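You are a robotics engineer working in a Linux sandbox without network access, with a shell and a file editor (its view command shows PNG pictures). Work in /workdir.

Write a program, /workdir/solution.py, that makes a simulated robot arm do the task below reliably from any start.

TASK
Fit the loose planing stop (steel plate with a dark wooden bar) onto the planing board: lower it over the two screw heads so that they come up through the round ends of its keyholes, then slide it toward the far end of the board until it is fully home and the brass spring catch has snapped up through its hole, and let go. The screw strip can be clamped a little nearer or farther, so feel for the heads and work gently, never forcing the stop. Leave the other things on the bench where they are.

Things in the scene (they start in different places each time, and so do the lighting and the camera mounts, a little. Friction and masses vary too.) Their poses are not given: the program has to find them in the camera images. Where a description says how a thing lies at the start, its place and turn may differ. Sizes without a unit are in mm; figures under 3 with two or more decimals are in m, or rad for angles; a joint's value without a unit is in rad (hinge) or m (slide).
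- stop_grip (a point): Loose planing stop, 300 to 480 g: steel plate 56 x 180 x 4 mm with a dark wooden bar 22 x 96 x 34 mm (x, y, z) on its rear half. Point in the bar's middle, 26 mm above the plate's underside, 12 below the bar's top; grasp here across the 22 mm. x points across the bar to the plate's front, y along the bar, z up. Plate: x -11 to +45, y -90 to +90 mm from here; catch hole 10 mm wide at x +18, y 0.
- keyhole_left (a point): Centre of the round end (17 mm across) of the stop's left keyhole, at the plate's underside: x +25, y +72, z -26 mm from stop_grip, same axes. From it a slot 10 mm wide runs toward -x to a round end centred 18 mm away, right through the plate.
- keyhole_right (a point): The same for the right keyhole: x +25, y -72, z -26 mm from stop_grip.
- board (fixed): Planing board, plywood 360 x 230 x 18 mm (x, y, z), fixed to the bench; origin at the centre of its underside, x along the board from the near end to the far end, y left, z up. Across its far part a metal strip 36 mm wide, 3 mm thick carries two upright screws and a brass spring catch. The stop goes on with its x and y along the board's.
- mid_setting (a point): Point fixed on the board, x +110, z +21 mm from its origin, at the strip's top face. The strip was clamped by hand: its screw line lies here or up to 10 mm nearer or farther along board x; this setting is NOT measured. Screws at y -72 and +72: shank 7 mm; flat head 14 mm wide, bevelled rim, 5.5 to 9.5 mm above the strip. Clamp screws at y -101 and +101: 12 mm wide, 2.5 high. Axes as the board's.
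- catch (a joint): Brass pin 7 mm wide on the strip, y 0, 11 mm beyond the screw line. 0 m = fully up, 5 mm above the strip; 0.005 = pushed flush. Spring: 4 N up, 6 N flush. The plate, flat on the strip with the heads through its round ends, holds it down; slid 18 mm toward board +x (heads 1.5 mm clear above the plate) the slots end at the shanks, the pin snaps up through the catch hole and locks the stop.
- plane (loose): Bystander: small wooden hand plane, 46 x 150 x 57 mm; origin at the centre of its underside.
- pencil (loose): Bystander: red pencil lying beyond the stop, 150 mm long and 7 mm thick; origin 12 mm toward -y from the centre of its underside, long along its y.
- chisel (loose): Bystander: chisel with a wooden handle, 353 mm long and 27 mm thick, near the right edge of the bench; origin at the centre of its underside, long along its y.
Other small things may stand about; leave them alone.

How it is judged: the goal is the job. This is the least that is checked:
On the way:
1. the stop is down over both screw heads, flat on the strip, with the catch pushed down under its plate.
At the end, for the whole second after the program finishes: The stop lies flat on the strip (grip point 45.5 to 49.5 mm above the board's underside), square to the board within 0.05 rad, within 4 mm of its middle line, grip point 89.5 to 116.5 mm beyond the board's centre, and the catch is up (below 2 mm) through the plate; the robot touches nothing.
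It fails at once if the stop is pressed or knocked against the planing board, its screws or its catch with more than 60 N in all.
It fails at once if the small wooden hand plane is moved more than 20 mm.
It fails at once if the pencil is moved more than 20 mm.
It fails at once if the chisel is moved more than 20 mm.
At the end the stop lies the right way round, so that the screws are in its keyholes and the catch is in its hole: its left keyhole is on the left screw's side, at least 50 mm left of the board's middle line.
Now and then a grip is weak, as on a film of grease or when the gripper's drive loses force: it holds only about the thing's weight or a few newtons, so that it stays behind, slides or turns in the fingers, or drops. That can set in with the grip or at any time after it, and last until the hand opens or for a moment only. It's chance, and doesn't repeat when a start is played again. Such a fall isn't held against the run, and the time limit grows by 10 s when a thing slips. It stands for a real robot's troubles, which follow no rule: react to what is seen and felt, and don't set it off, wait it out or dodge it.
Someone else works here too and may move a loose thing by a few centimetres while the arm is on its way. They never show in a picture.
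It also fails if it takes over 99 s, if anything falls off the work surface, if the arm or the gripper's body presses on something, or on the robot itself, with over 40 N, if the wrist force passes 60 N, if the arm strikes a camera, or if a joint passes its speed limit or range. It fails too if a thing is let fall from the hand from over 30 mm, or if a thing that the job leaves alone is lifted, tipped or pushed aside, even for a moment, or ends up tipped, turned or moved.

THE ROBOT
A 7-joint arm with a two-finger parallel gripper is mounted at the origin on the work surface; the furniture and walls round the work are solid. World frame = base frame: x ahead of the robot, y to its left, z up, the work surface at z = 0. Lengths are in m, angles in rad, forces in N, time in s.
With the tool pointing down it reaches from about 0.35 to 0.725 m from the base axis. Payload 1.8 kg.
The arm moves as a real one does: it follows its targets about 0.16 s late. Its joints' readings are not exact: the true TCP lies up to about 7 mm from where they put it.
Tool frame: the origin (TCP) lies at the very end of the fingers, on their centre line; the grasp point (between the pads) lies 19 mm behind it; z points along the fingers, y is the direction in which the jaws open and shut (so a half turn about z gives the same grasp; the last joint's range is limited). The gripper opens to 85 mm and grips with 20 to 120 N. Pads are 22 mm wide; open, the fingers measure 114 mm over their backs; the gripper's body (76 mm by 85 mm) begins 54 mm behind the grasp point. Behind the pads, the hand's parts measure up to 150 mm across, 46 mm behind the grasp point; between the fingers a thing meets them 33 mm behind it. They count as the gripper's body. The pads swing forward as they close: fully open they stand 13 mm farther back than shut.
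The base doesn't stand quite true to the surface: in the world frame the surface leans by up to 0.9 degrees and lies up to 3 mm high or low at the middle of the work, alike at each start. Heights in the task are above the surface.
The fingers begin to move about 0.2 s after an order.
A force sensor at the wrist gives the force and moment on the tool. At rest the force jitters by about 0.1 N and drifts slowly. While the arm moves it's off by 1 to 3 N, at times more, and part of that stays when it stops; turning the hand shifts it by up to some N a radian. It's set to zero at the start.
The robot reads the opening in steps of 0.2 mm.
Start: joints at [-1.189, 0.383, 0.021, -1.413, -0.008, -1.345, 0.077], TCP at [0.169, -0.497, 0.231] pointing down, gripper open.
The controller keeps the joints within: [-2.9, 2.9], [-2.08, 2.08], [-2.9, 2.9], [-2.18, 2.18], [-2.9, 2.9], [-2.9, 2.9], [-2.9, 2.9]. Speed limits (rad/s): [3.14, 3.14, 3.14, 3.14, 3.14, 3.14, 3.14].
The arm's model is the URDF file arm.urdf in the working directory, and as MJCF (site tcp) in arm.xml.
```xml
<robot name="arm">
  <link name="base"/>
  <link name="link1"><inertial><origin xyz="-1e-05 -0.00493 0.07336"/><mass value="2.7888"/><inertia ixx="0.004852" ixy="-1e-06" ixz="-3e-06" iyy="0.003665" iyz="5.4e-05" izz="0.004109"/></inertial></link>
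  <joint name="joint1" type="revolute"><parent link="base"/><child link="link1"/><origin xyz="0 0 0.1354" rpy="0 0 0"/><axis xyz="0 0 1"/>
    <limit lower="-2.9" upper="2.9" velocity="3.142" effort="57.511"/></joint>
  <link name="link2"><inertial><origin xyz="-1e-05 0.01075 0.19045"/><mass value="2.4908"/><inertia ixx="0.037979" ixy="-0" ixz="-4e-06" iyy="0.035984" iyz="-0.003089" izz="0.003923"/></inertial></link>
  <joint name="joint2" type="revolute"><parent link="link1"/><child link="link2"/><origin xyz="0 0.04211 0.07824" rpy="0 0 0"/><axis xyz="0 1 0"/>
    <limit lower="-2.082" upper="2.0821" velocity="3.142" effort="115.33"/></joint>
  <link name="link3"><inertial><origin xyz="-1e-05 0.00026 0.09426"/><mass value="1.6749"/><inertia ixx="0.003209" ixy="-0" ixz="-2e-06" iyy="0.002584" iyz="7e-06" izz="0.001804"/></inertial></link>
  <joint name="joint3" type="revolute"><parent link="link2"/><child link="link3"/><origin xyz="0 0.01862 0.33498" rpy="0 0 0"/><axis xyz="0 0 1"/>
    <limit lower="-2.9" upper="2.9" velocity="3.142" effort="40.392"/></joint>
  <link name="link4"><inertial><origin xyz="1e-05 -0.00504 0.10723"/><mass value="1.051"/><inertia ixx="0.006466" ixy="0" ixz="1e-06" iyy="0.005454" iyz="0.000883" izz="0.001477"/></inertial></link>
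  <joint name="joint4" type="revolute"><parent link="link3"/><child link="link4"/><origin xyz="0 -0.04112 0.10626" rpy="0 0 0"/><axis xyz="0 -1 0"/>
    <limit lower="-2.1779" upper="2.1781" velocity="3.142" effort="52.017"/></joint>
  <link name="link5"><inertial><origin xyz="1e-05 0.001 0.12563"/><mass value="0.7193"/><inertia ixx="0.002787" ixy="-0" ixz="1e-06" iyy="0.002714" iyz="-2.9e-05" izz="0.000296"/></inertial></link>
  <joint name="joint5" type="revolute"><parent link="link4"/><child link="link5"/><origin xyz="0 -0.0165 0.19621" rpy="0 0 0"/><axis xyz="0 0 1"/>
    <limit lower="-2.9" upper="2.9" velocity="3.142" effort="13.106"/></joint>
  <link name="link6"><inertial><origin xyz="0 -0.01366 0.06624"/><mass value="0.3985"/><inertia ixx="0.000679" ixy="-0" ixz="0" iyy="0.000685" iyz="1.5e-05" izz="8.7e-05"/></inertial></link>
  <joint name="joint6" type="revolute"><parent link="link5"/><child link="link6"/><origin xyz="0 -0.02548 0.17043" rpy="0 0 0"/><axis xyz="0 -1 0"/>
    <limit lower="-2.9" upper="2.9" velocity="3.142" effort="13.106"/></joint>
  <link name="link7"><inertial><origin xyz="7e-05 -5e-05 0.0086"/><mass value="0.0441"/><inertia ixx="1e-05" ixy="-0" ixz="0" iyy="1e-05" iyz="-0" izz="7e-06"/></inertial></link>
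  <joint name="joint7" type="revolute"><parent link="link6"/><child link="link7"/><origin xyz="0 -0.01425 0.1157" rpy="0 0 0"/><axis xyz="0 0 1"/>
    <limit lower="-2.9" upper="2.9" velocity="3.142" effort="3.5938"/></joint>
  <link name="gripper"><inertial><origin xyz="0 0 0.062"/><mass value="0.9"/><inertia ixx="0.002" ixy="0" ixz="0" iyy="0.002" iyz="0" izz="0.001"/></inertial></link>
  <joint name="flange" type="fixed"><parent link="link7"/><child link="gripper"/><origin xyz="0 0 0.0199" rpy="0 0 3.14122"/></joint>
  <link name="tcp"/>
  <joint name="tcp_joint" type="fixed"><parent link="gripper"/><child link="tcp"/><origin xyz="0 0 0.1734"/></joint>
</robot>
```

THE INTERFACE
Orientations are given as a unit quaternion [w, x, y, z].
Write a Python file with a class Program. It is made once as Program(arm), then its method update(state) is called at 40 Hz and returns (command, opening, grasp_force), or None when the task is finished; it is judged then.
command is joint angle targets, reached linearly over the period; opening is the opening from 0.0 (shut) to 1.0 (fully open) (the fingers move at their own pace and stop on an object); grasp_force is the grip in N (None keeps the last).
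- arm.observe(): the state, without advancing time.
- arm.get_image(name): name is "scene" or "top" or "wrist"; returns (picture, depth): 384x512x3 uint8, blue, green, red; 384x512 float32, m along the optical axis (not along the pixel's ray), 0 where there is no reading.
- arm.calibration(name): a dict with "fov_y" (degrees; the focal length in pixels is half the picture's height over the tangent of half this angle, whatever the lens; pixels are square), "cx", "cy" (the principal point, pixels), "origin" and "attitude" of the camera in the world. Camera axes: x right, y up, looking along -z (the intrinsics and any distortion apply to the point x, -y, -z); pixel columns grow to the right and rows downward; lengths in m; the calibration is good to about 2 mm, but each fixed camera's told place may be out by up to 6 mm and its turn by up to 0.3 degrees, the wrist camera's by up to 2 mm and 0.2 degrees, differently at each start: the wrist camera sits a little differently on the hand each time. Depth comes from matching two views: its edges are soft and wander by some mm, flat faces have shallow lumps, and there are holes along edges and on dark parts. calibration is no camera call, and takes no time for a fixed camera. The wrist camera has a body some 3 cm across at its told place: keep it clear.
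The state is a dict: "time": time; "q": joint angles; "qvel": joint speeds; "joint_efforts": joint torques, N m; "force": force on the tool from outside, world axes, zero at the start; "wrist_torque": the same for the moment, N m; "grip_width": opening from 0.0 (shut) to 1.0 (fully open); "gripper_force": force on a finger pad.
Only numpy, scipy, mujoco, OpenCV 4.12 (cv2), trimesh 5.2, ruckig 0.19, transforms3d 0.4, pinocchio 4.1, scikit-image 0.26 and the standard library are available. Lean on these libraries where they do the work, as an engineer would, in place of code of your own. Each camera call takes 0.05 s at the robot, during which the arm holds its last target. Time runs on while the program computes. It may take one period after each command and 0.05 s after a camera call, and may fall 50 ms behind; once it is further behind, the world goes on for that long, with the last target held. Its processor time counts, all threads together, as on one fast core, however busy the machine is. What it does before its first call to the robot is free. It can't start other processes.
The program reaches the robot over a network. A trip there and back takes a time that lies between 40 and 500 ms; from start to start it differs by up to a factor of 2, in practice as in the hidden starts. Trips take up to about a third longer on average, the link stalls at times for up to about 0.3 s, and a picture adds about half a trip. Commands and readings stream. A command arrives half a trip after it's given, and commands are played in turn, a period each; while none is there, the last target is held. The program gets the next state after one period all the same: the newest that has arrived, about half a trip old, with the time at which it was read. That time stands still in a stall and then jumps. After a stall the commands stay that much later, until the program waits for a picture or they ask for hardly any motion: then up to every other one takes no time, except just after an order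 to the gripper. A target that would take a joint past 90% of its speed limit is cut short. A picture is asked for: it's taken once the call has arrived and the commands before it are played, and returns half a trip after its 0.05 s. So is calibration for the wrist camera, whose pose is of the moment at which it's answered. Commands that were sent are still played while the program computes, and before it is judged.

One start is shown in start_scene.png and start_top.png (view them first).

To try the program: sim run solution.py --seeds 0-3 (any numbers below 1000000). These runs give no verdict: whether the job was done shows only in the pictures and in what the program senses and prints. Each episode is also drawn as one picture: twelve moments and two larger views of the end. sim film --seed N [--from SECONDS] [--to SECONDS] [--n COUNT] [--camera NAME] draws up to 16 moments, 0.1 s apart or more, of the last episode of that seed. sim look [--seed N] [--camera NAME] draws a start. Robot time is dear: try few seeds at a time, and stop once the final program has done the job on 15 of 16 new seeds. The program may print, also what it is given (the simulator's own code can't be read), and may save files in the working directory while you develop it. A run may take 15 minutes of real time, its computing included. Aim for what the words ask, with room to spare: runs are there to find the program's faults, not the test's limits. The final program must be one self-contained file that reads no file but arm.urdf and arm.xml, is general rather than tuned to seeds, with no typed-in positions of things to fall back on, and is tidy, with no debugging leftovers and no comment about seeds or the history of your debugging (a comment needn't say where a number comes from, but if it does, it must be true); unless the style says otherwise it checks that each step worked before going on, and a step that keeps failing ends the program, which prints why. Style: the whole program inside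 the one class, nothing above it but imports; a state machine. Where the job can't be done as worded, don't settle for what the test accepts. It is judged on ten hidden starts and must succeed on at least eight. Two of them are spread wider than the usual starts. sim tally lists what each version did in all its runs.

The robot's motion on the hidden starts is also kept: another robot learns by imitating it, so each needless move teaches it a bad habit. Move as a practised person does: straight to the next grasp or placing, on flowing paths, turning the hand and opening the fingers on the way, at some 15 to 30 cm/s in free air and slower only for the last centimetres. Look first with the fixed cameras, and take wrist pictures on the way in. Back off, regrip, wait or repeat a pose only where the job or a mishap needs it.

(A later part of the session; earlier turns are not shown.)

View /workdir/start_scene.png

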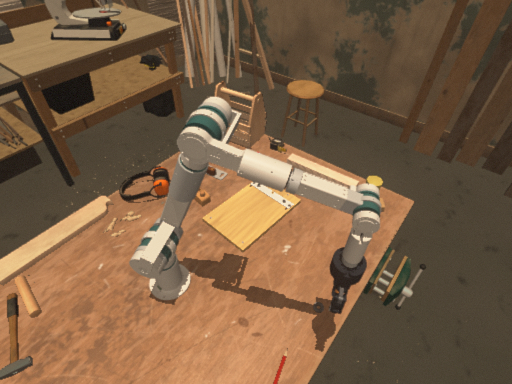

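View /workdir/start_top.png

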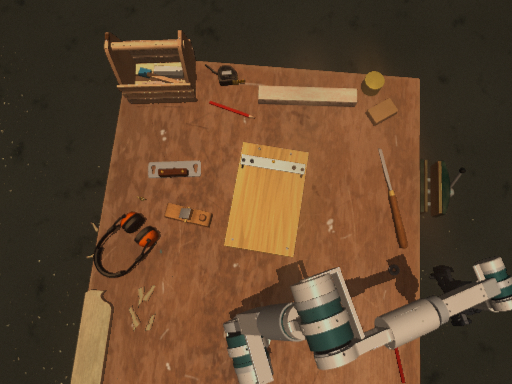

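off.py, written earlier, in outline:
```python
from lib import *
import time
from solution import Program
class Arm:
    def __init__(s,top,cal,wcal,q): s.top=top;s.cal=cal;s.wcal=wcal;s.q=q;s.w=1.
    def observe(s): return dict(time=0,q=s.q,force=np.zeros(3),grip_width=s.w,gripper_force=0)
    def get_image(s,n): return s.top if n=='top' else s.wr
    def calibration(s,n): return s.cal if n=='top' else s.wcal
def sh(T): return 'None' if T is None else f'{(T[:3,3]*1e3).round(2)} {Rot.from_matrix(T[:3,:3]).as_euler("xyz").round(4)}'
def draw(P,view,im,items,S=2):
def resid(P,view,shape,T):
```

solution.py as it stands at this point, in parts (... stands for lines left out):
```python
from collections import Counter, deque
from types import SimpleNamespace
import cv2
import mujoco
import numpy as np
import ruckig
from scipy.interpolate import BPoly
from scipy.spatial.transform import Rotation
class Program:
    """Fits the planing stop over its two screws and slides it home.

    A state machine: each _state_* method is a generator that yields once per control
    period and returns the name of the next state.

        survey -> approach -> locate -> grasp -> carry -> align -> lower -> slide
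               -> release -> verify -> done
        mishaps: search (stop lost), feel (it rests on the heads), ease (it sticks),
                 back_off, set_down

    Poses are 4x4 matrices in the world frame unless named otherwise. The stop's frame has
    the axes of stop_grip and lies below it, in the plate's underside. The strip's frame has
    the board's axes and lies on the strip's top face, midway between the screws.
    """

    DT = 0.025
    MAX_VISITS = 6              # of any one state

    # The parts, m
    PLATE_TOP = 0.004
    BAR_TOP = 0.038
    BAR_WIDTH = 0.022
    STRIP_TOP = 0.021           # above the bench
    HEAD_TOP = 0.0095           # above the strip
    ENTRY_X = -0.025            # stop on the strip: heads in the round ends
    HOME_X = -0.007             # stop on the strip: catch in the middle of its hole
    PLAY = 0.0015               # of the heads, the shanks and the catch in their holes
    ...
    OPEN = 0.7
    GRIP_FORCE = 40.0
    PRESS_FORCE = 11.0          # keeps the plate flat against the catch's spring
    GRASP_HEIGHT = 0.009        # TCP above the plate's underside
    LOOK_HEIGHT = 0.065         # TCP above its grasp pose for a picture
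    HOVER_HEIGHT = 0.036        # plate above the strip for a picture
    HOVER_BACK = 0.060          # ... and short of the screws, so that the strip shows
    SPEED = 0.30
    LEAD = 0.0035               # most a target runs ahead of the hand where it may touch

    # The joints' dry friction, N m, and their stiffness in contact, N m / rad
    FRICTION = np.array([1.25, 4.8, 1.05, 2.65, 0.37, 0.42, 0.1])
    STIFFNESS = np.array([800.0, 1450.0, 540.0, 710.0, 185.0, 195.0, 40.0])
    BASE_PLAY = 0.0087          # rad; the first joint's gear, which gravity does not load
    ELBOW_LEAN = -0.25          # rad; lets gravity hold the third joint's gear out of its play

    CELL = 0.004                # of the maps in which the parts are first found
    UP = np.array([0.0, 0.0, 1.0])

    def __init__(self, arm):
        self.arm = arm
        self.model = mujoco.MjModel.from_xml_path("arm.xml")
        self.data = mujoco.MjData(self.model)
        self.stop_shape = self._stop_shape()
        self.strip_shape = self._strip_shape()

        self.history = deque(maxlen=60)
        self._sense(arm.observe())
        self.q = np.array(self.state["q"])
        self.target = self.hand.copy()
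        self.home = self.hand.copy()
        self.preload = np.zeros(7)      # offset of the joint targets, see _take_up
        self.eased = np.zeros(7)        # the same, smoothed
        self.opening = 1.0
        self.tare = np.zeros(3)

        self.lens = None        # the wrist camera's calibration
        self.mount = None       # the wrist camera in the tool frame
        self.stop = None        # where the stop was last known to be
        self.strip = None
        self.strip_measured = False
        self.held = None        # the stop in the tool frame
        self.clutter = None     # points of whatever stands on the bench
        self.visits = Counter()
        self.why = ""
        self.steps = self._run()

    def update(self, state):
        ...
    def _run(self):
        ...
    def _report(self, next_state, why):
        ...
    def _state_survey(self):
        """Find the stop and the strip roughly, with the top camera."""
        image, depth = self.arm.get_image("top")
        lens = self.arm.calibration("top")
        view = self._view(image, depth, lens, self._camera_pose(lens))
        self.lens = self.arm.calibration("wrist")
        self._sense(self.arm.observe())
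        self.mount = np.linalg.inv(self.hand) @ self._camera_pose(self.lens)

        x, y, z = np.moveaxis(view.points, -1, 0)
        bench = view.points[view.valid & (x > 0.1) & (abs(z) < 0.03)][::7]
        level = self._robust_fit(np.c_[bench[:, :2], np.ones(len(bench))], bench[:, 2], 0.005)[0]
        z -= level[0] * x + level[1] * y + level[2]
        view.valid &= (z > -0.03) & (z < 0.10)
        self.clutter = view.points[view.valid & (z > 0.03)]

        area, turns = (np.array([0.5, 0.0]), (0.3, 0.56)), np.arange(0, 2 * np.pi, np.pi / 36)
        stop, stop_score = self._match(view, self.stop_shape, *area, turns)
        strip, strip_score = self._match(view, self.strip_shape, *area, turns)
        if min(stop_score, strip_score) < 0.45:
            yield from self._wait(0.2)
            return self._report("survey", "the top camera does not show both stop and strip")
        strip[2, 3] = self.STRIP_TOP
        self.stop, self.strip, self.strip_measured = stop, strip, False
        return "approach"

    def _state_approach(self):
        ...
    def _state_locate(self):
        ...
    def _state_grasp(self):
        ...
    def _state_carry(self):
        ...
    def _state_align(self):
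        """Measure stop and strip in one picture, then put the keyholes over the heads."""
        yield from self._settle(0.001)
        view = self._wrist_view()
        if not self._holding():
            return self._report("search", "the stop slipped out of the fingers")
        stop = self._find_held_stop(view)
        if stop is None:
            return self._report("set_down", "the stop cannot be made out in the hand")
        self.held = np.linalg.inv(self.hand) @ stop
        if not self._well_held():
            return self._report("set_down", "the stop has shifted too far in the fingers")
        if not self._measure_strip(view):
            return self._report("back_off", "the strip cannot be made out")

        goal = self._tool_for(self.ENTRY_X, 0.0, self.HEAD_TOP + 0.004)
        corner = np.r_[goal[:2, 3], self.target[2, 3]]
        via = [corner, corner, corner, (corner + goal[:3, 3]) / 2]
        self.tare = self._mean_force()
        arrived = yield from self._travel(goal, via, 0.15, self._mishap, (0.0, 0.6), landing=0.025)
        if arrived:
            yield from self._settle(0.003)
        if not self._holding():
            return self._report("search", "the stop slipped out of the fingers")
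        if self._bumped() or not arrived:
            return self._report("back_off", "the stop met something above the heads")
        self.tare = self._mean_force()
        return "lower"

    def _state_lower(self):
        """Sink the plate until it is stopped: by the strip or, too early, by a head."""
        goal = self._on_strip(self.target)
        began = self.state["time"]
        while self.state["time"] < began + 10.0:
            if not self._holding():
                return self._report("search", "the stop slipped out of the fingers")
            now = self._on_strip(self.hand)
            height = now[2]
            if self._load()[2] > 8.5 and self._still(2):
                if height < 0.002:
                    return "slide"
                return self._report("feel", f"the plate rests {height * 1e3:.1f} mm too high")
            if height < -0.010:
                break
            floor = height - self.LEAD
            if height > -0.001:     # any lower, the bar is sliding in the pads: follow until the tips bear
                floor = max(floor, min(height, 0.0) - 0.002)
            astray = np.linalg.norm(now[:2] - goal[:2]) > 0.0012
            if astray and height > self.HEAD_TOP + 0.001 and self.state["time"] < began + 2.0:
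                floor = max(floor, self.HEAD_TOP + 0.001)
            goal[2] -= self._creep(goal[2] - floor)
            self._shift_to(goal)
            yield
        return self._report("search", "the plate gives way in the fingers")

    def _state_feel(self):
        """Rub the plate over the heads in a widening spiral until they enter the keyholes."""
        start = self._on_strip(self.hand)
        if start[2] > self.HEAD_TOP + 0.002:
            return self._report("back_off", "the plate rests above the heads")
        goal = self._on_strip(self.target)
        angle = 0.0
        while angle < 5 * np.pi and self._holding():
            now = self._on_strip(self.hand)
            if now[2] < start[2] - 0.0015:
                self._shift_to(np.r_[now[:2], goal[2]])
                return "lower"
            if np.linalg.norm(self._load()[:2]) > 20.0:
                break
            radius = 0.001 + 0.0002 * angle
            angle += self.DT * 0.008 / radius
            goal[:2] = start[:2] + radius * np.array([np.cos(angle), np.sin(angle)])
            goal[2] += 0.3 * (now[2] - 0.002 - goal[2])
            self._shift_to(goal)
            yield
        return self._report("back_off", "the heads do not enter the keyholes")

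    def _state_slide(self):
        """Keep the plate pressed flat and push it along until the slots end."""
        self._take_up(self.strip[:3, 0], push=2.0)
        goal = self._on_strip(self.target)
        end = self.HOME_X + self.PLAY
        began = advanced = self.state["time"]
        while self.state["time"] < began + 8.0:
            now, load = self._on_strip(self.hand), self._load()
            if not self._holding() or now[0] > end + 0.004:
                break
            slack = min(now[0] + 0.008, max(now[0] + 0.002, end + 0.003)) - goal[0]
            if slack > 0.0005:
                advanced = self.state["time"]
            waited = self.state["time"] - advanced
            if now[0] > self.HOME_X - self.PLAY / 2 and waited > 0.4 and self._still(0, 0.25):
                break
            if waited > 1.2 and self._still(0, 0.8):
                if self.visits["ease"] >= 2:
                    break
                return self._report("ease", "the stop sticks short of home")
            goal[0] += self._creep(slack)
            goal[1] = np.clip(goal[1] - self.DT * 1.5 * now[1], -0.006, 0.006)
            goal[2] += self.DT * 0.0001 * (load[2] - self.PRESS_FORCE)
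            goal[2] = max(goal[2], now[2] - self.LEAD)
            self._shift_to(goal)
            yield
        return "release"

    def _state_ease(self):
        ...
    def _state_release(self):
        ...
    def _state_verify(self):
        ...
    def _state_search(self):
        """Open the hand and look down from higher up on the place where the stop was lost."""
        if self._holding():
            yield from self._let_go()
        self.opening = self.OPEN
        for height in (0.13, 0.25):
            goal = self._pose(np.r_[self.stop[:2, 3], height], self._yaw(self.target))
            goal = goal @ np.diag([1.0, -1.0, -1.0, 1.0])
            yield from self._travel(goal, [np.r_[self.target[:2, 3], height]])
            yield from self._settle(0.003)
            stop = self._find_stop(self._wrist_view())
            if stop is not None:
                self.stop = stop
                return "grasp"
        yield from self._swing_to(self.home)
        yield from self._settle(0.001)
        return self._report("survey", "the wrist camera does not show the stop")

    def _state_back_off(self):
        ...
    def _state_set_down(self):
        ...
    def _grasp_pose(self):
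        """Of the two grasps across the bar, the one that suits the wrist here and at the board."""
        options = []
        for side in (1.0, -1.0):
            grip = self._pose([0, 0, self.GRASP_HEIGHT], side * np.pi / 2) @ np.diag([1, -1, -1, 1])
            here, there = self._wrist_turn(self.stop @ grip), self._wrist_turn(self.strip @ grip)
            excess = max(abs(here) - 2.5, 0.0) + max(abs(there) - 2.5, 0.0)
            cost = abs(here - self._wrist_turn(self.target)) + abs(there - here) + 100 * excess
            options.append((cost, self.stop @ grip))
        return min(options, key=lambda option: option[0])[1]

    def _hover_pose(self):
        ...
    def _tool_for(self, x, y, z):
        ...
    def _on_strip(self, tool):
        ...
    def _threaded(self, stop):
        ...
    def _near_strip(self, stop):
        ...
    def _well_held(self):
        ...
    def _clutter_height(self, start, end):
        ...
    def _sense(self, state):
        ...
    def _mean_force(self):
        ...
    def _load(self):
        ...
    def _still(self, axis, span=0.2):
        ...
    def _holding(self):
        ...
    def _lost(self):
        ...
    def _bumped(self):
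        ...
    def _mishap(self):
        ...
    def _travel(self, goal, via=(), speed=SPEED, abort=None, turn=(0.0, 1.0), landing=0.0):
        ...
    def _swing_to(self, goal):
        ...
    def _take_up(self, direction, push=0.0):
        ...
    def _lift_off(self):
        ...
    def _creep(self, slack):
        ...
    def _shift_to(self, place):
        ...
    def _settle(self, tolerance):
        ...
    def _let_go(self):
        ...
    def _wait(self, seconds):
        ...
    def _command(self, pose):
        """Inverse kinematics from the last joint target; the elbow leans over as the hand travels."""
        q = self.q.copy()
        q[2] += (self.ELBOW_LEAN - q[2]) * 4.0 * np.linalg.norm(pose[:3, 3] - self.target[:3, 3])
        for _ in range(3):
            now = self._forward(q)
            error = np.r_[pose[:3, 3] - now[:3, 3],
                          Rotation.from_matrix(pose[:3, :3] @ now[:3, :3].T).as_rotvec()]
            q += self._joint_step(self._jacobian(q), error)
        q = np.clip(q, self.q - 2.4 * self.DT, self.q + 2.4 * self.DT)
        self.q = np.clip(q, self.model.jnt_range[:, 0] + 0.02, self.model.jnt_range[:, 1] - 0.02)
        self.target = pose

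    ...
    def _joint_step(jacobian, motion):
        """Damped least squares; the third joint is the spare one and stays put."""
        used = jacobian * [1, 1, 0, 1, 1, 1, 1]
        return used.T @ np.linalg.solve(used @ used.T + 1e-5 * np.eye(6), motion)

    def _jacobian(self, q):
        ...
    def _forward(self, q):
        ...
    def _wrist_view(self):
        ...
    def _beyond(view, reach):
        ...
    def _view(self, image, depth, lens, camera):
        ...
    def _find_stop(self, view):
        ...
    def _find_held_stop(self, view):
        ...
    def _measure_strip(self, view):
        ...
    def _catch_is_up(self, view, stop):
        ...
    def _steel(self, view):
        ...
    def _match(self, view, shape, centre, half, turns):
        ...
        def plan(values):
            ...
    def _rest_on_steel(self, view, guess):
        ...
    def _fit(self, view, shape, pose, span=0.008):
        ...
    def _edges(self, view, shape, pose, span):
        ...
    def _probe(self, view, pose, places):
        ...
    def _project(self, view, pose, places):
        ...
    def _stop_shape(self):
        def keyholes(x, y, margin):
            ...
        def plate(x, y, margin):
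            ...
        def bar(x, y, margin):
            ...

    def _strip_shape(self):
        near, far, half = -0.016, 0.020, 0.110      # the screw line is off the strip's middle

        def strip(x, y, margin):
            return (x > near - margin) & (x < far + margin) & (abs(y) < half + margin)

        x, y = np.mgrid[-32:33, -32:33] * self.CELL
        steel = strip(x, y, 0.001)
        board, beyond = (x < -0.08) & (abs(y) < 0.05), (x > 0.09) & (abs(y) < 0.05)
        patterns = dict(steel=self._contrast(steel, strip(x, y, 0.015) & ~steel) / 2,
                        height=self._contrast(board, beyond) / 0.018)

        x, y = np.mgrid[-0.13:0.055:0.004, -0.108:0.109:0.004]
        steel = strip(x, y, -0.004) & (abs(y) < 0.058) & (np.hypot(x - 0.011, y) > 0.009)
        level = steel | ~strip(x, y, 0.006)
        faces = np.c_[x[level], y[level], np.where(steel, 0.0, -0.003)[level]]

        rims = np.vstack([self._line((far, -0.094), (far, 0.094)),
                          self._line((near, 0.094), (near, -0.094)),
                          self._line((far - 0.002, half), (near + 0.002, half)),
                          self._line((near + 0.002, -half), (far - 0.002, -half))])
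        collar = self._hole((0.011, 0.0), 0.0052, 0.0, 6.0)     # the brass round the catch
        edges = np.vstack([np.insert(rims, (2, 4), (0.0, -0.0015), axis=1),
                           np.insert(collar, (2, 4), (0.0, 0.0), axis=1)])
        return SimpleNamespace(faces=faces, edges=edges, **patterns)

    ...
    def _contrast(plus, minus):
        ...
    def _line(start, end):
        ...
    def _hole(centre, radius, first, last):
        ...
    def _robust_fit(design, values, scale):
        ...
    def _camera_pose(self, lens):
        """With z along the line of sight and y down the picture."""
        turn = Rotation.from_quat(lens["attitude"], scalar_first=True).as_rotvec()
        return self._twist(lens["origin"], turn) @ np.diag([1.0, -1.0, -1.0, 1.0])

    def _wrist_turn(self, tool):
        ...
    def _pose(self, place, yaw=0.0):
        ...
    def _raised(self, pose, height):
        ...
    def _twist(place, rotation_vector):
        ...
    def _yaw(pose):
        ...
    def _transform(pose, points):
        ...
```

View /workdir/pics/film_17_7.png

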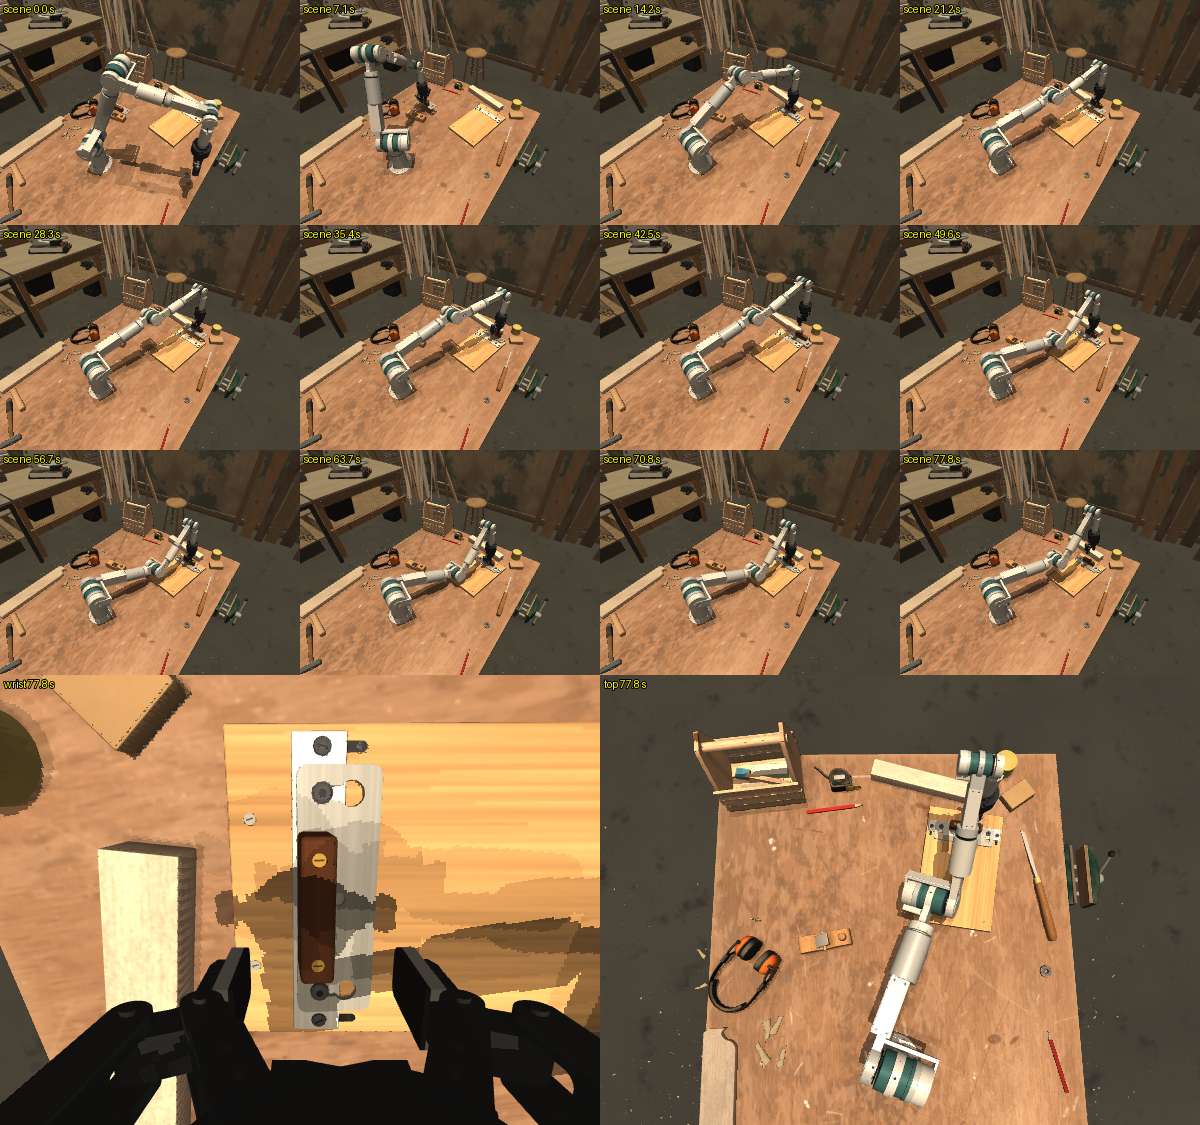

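```bash
cd /workdir; python - <<'E'
exec(open('ed.py').read())
between('''    def _state_feel''','''    def _state_slide''','')
rep('''                return self._report("feel", f"the plate rests''','''                self.misses += 1
                return self._report("back_off", f"the plate rests''')
rep('''        self.visits = Counter()
''','''        self.visits = Counter()
        self.misses = 0         # times the plate has come down on a head
''')
rep('''
        goal = self._tool_for(self.ENTRY_X, 0.0, self.HEAD_TOP + 0.004)''','''        self.strip = self.strip @ self._pose([*self.FEEL[self.misses % len(self.FEEL)], 0.0])

        goal = self._tool_for(self.ENTRY_X, 0.0, self.HEAD_TOP + 0.004)''')
rep('''
    # The joints' dry''','''    # Where to feel for the heads, off their measured place, on the first try and after each miss
    FEEL = ((0.0, 0.0), (0.0, 0.0), (0.003, 0.0), (-0.003, 0.0), (0.0, 0.003), (0.0, -0.003))

    # The joints' dry''')
between("        mishaps: search","\n    Poses are","""        mishaps: search (stop lost), back_off (it came down on a head), ease (it sticks),
                 set_down (it has shifted in the fingers)
""")
rep("MAX_VISITS = 6 ","MAX_VISITS = 7 ")
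rep('''strip, strip_score = self._match(view, self.strip_shape, *area, turns)''','''strip, strip_score = self._match(view, self.strip_shape, *area, turns[:len(turns) // 2])''')
rep('''        strip[2, 3] = self.STRIP_TOP
        self.stop, self.strip, self.strip_measured = stop, strip, False
''','''
        # The strip looks alike both ways round, but the long part of the board lies behind it.
        x, y, z = self._transform(np.linalg.inv(strip), view.points[view.valid]).T
        board = (abs(x) > 0.09) & (abs(x) < 0.27) & (abs(y) < 0.10) & (abs(z - 0.018) < 0.007)
        turn = np.pi if np.sum(np.sign(x[board])) > 0 else 0.0
        self.strip, self.strip_measured = strip @ self._pose(self.STRIP_TOP * self.UP, turn), False
        self.stop = stop
''')
rep('''        x, y = np.mgrid[-32:33, -32:33] * self.CELL
        steel = strip(x, y, 0.001)
        board, beyond = (x < -0.08) & (abs(y) < 0.05), (x > 0.09) & (abs(y) < 0.05)
''','''        x, y = np.mgrid[-38:39, -38:39] * self.CELL
        steel = strip(x, y, 0.001)
        board = (abs(x) > 0.03) & (abs(x) < 0.055) & (abs(y) < 0.10)
        bench = (abs(x) < 0.055) & (abs(y) > 0.125) & (abs(y) < 0.142)
''')
rep("self._contrast(board, beyond)","self._contrast(board, bench)")
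rep('''        for height in (0.13, 0.25):
            goal = self._pose(np.r_[self.stop[:2, 3], height], self._yaw(self.target))
            goal = goal @ np.diag([1.0, -1.0, -1.0, 1.0])
''','''        radius = np.linalg.norm(self.stop[:2, 3])
        for height, reach in ((0.13, 0.72), (0.22, 0.66)):
            place = self.stop[:2, 3] * np.clip(radius, 0.38, reach) / radius
            goal = self._pose(np.r_[place, height], self._yaw(self.target)) @ self.FLIP
''')
rep("@ np.diag([1, -1, -1, 1])","@ self.FLIP")
rep('''turn) @ np.diag([1.0, -1.0, -1.0, 1.0])''','''turn) @ self.FLIP''')
rep('''    UP = np.array([0.0, 0.0, 1.0])
''','''    UP = np.array([0.0, 0.0, 1.0])
    FLIP = np.diag([1.0, -1.0, -1.0, 1.0])      # half a turn about x
''')
rep('''            q += self._joint_step(self._jacobian(q), error)
''','''            q += self._joint_step(self._jacobian(q), error)
            q[3] = min(q[3], -0.25)     # the elbow never straightens
''')
rep("1e-5 * np.eye(6)","1e-4 * np.eye(6)")
save()
E
cat > t.py <<'E'
from off import *
import glob
seen=set()
for f in sorted(glob.glob('data/r*.pkl')):
    pics,log=pickle.load(open(f,'rb')); d=pics[0]; e=pics[1]
    wc=dict(e['lens'])
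    A=Arm((d['im'],d['z']),d['lens'],wc,d['q']); P=Program(A); mm=P._match; out=[]
    def m2(v,shape,*a):
        T,s=mm(v,shape,*a); keep=v.valid.copy()
        v.valid=keep&(np.linalg.norm(v.points[...,:2]-T[:2,3],axis=2)>.12); s2=mm(v,shape,*a)[1]; v.valid=keep; out.append((round(float(s),2),round(float(s2),2))); return T,s
    P._match=m2
    try: next(P._state_survey())
    except StopIteration as x: print(f,x.value,out,sh(P.stop),sh(P.strip))
    P._match=mm
    for d in pics:
        if d['name']=='align' and '668' not in f:
            A.wr=(d['im'],d['z']); A.q=d['q']; A.w=d['w']; P.lens=d['lens']; P.mount=d['mount']; v=P._wrist_view(); print('      ',P._measure_strip(v),sh(P.strip))
E
python t.py;  cat solution.py wrap.txt > dbg.py; sim run dbg.py --seeds 7-10
```

```text
data/r542_-206.pkl approach [(0.76, 0.43), (0.84, 0.47)] [544. 360.   0.] [0.     0.     0.6109] [ 548. -204.   21.] [ 0.      0.     -0.2618]
       True [ 542.57 -206.99   26.42] [-0.0057  0.0019 -0.3085]
data/r567_-214.pkl approach [(0.75, 0.39), (0.85, 0.49)] [500. 320.   0.] [ 0.      0.     -0.0873] [ 568. -212.   21.] [ 0.      0.     -0.0873]
       True [ 567.59 -214.32   25.57] [-0.007   0.0073 -0.0929]
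data/r572_-139.pkl approach [(0.77, 0.4), (0.87, 0.48)] [500. 272.   0.] [ 0.      0.     -0.3491] [ 580. -132.   21.] [ 0.      0.     -0.2618]
       True [ 572.81 -139.03   24.04] [-0.0072  0.0034 -0.2653]
data/r575_-107.pkl approach [(0.71, 0.43), (0.85, 0.49)] [504. 348.   0.] [ 0.      0.     -0.2618] [572. -92.  21.] [0.     0.     0.2618]
       True [ 576.02 -106.75   25.49] [-0.0045  0.0088  0.251 ]
data/r576_-106.pkl approach [(0.71, 0.43), (0.85, 0.49)] [504. 348.   0.] [ 0.      0.     -0.2618] [572. -92.  21.] [0.     0.     0.2618]
       True [ 576.17 -106.43   25.65] [-0.0042  0.0083  0.2521]
data/r576_-107.pkl approach [(0.71, 0.43), (0.85, 0.49)] [504. 348.   0.] [ 0.      0.     -0.2618] [572. -92.  21.] [0.     0.     0.2618]
       True [ 576.2  -106.81   25.46] [-0.0043  0.0079  0.2517]
data/r576_-277.pkl approach [(0.73, 0.43), (0.86, 0.49)] [508. 172.   0.] [ 0.      0.     -0.3491] [ 572. -272.   21.] [ 0.      0.     -0.2618]
       True [ 577.1  -277.29   24.8 ] [-0.0093  0.0054 -0.2666]
data/r596_-258.pkl approach [(0.78, 0.42), (0.85, 0.49)] [488. 188.   0.] [ 0.      0.     -0.2618] [ 596. -260.   21.] [0.     0.     0.0873]
       True [ 596.55 -258.95   25.62] [-0.0081  0.0078  0.0309]
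data/r596_-259.pkl approach [(0.78, 0.42), (0.85, 0.49)] [488. 188.   0.] [ 0.      0.     -0.2618] [ 596. -260.   21.] [0.     0.     0.0873]
       True [ 596.9  -258.82   25.71] [-0.0084  0.0075  0.0317]
data/r658_-215.pkl approach [(0.76, 0.42), (0.83, 0.49)] [412. 316.   0.] [ 0.      0.     -0.4363] [ 660. -216.   21.] [ 0.      0.     -0.0873]
       True [ 658.93 -214.95   24.05] [-0.0064  0.0048 -0.1469]
data/r668_-229.pkl approach [(0.75, 0.39), (0.86, 0.43)] [408. 244.   0.] [0. 0. 0.] [ 668. -228.   21.] [ 0.      0.     -0.1745]
seed 7: ran (19.09 s, 0.33 s of it while the program computed)
  peaks (forces smoothed over 0.04 s; joint_speed as a share of its limit): {'wrist_N': 15.78, 'joint_speed': 0.25}
  printed:
       [survey 0.0-0.4] 
       [approach 0.4-3.9] 
       [locate 3.9-4.5] 
       [grasp 4.5-6.1] 
       [carry 6.1-8.5] 
       [align 8.5-10.9] on [-24.1   0.1  15. ] load [0. 0. 0.] held [ 0.1 -0.4  9.3]
       [lower 10.9-13.8] on [-24.6  -0.5  -0.2] load [-0.9 -0.1  8.5]
       [slide 13.8-15.9] on [-5.3  1.3 -0.1] load [-9.2  1.5 14.5]
       [release 15.9-17.1] 
    17.7 s: the stop is home and the catch is up -> done
       [verify 17.1-17.7] [-5.4  0.8  0.5] yaw 0.002
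    saved 664_-232
seed 8: ran (18.54 s, 0.17 s of it while the program computed)
  peaks (forces smoothed over 0.04 s; joint_speed as a share of its limit): {'wrist_N': 16.95, 'joint_speed': 0.3}; upsets: ['stop was moved 16 mm at 3.9 s']
  printed:
       [survey 0.0-0.4] 
       [approach 0.4-4.2] 
       [locate 4.2-4.9] 
       [grasp 4.9-6.5] 
       [carry 6.5-8.4] 
       [align 8.4-10.7] on [-24.2   0.3  14.5] load [0. 0. 0.] held [ 0.2 -0.5  8.8]
       [lower 10.7-13.2] on [-24.3  -0.1  -0.1] load [-1.4  1.5 10.5]
       [slide 13.2-15.3] on [-5.6  0.4  0. ] load [-9.7  2.2 17.4]
       [release 15.3-16.6] 
    17.2 s: the stop is home and the catch is up -> done
       [verify 16.6-17.2] [-5.4  0.4  0.3] yaw 0.000
    saved 550_-44
seed 9: ran (20.38 s, 0.24 s of it while the program computed)
  peaks (forces smoothed over 0.04 s; joint_speed as a share of its limit): {'wrist_N': 16.52, 'joint_speed': 0.31}; upsets: ['stop was moved 22 mm at 3.6 s']
  printed:
       [survey 0.0-0.6] 
       [approach 0.6-4.0] 
       [locate 4.0-4.8] 
       [grasp 4.8-6.7] 
       [carry 6.7-8.9] 
       [align 8.9-11.7] on [-24.6   0.7  15.7] load [0. 0. 0.] held [-1.9  0.   9. ]
       [lower 11.7-14.7] on [-24.7  -0.4   0. ] load [-0.7  1.3 11.5]
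       [slide 14.7-16.8] on [-5.   0.5  0.2] load [-6.2  3.5 16.5]
       [release 16.8-18.1] 
    18.9 s: the stop is home and the catch is up -> done
       [verify 18.1-18.9] [-5.3  0.5  0.5] yaw -0.000
    saved 472_-251
seed 10: ran (19.34 s, 0.12 s of it while the program computed)
  peaks (forces smoothed over 0.04 s; joint_speed as a share of its limit): {'wrist_N': 13.99, 'joint_speed': 0.34}
  printed:
       [survey 0.0-0.6] 
       [approach 0.6-3.8] 
       [locate 3.8-4.7] 
       [grasp 4.7-6.3] 
       [carry 6.3-8.1] 
       [align 8.1-10.7] on [-24.5   0.5  15.8] load [0. 0. 0.] held [1.  0.  9.7]
       [lower 10.7-13.7] on [-24.6  -0.2  -0.3] load [-0.6  0.1  9.1]
       [slide 13.7-15.7] on [-5.   1.5 -0.6] load [-9.2  0.  12. ]
       [release 15.7-17.1] 
    17.9 s: the stop is home and the catch is up -> done
       [verify 17.1-17.9] [-5.1  1.7  0.7] yaw 0.000
    saved 573_-187
seed 7 drawn, picture: /workdir/pics/film_21_7.png
seed 8 drawn, picture: /workdir/pics/film_21_8.png
seed 9 drawn, picture: /workdir/pics/film_21_9.png
seed 10 drawn, picture: /workdir/pics/film_21_10.png
4 run
```

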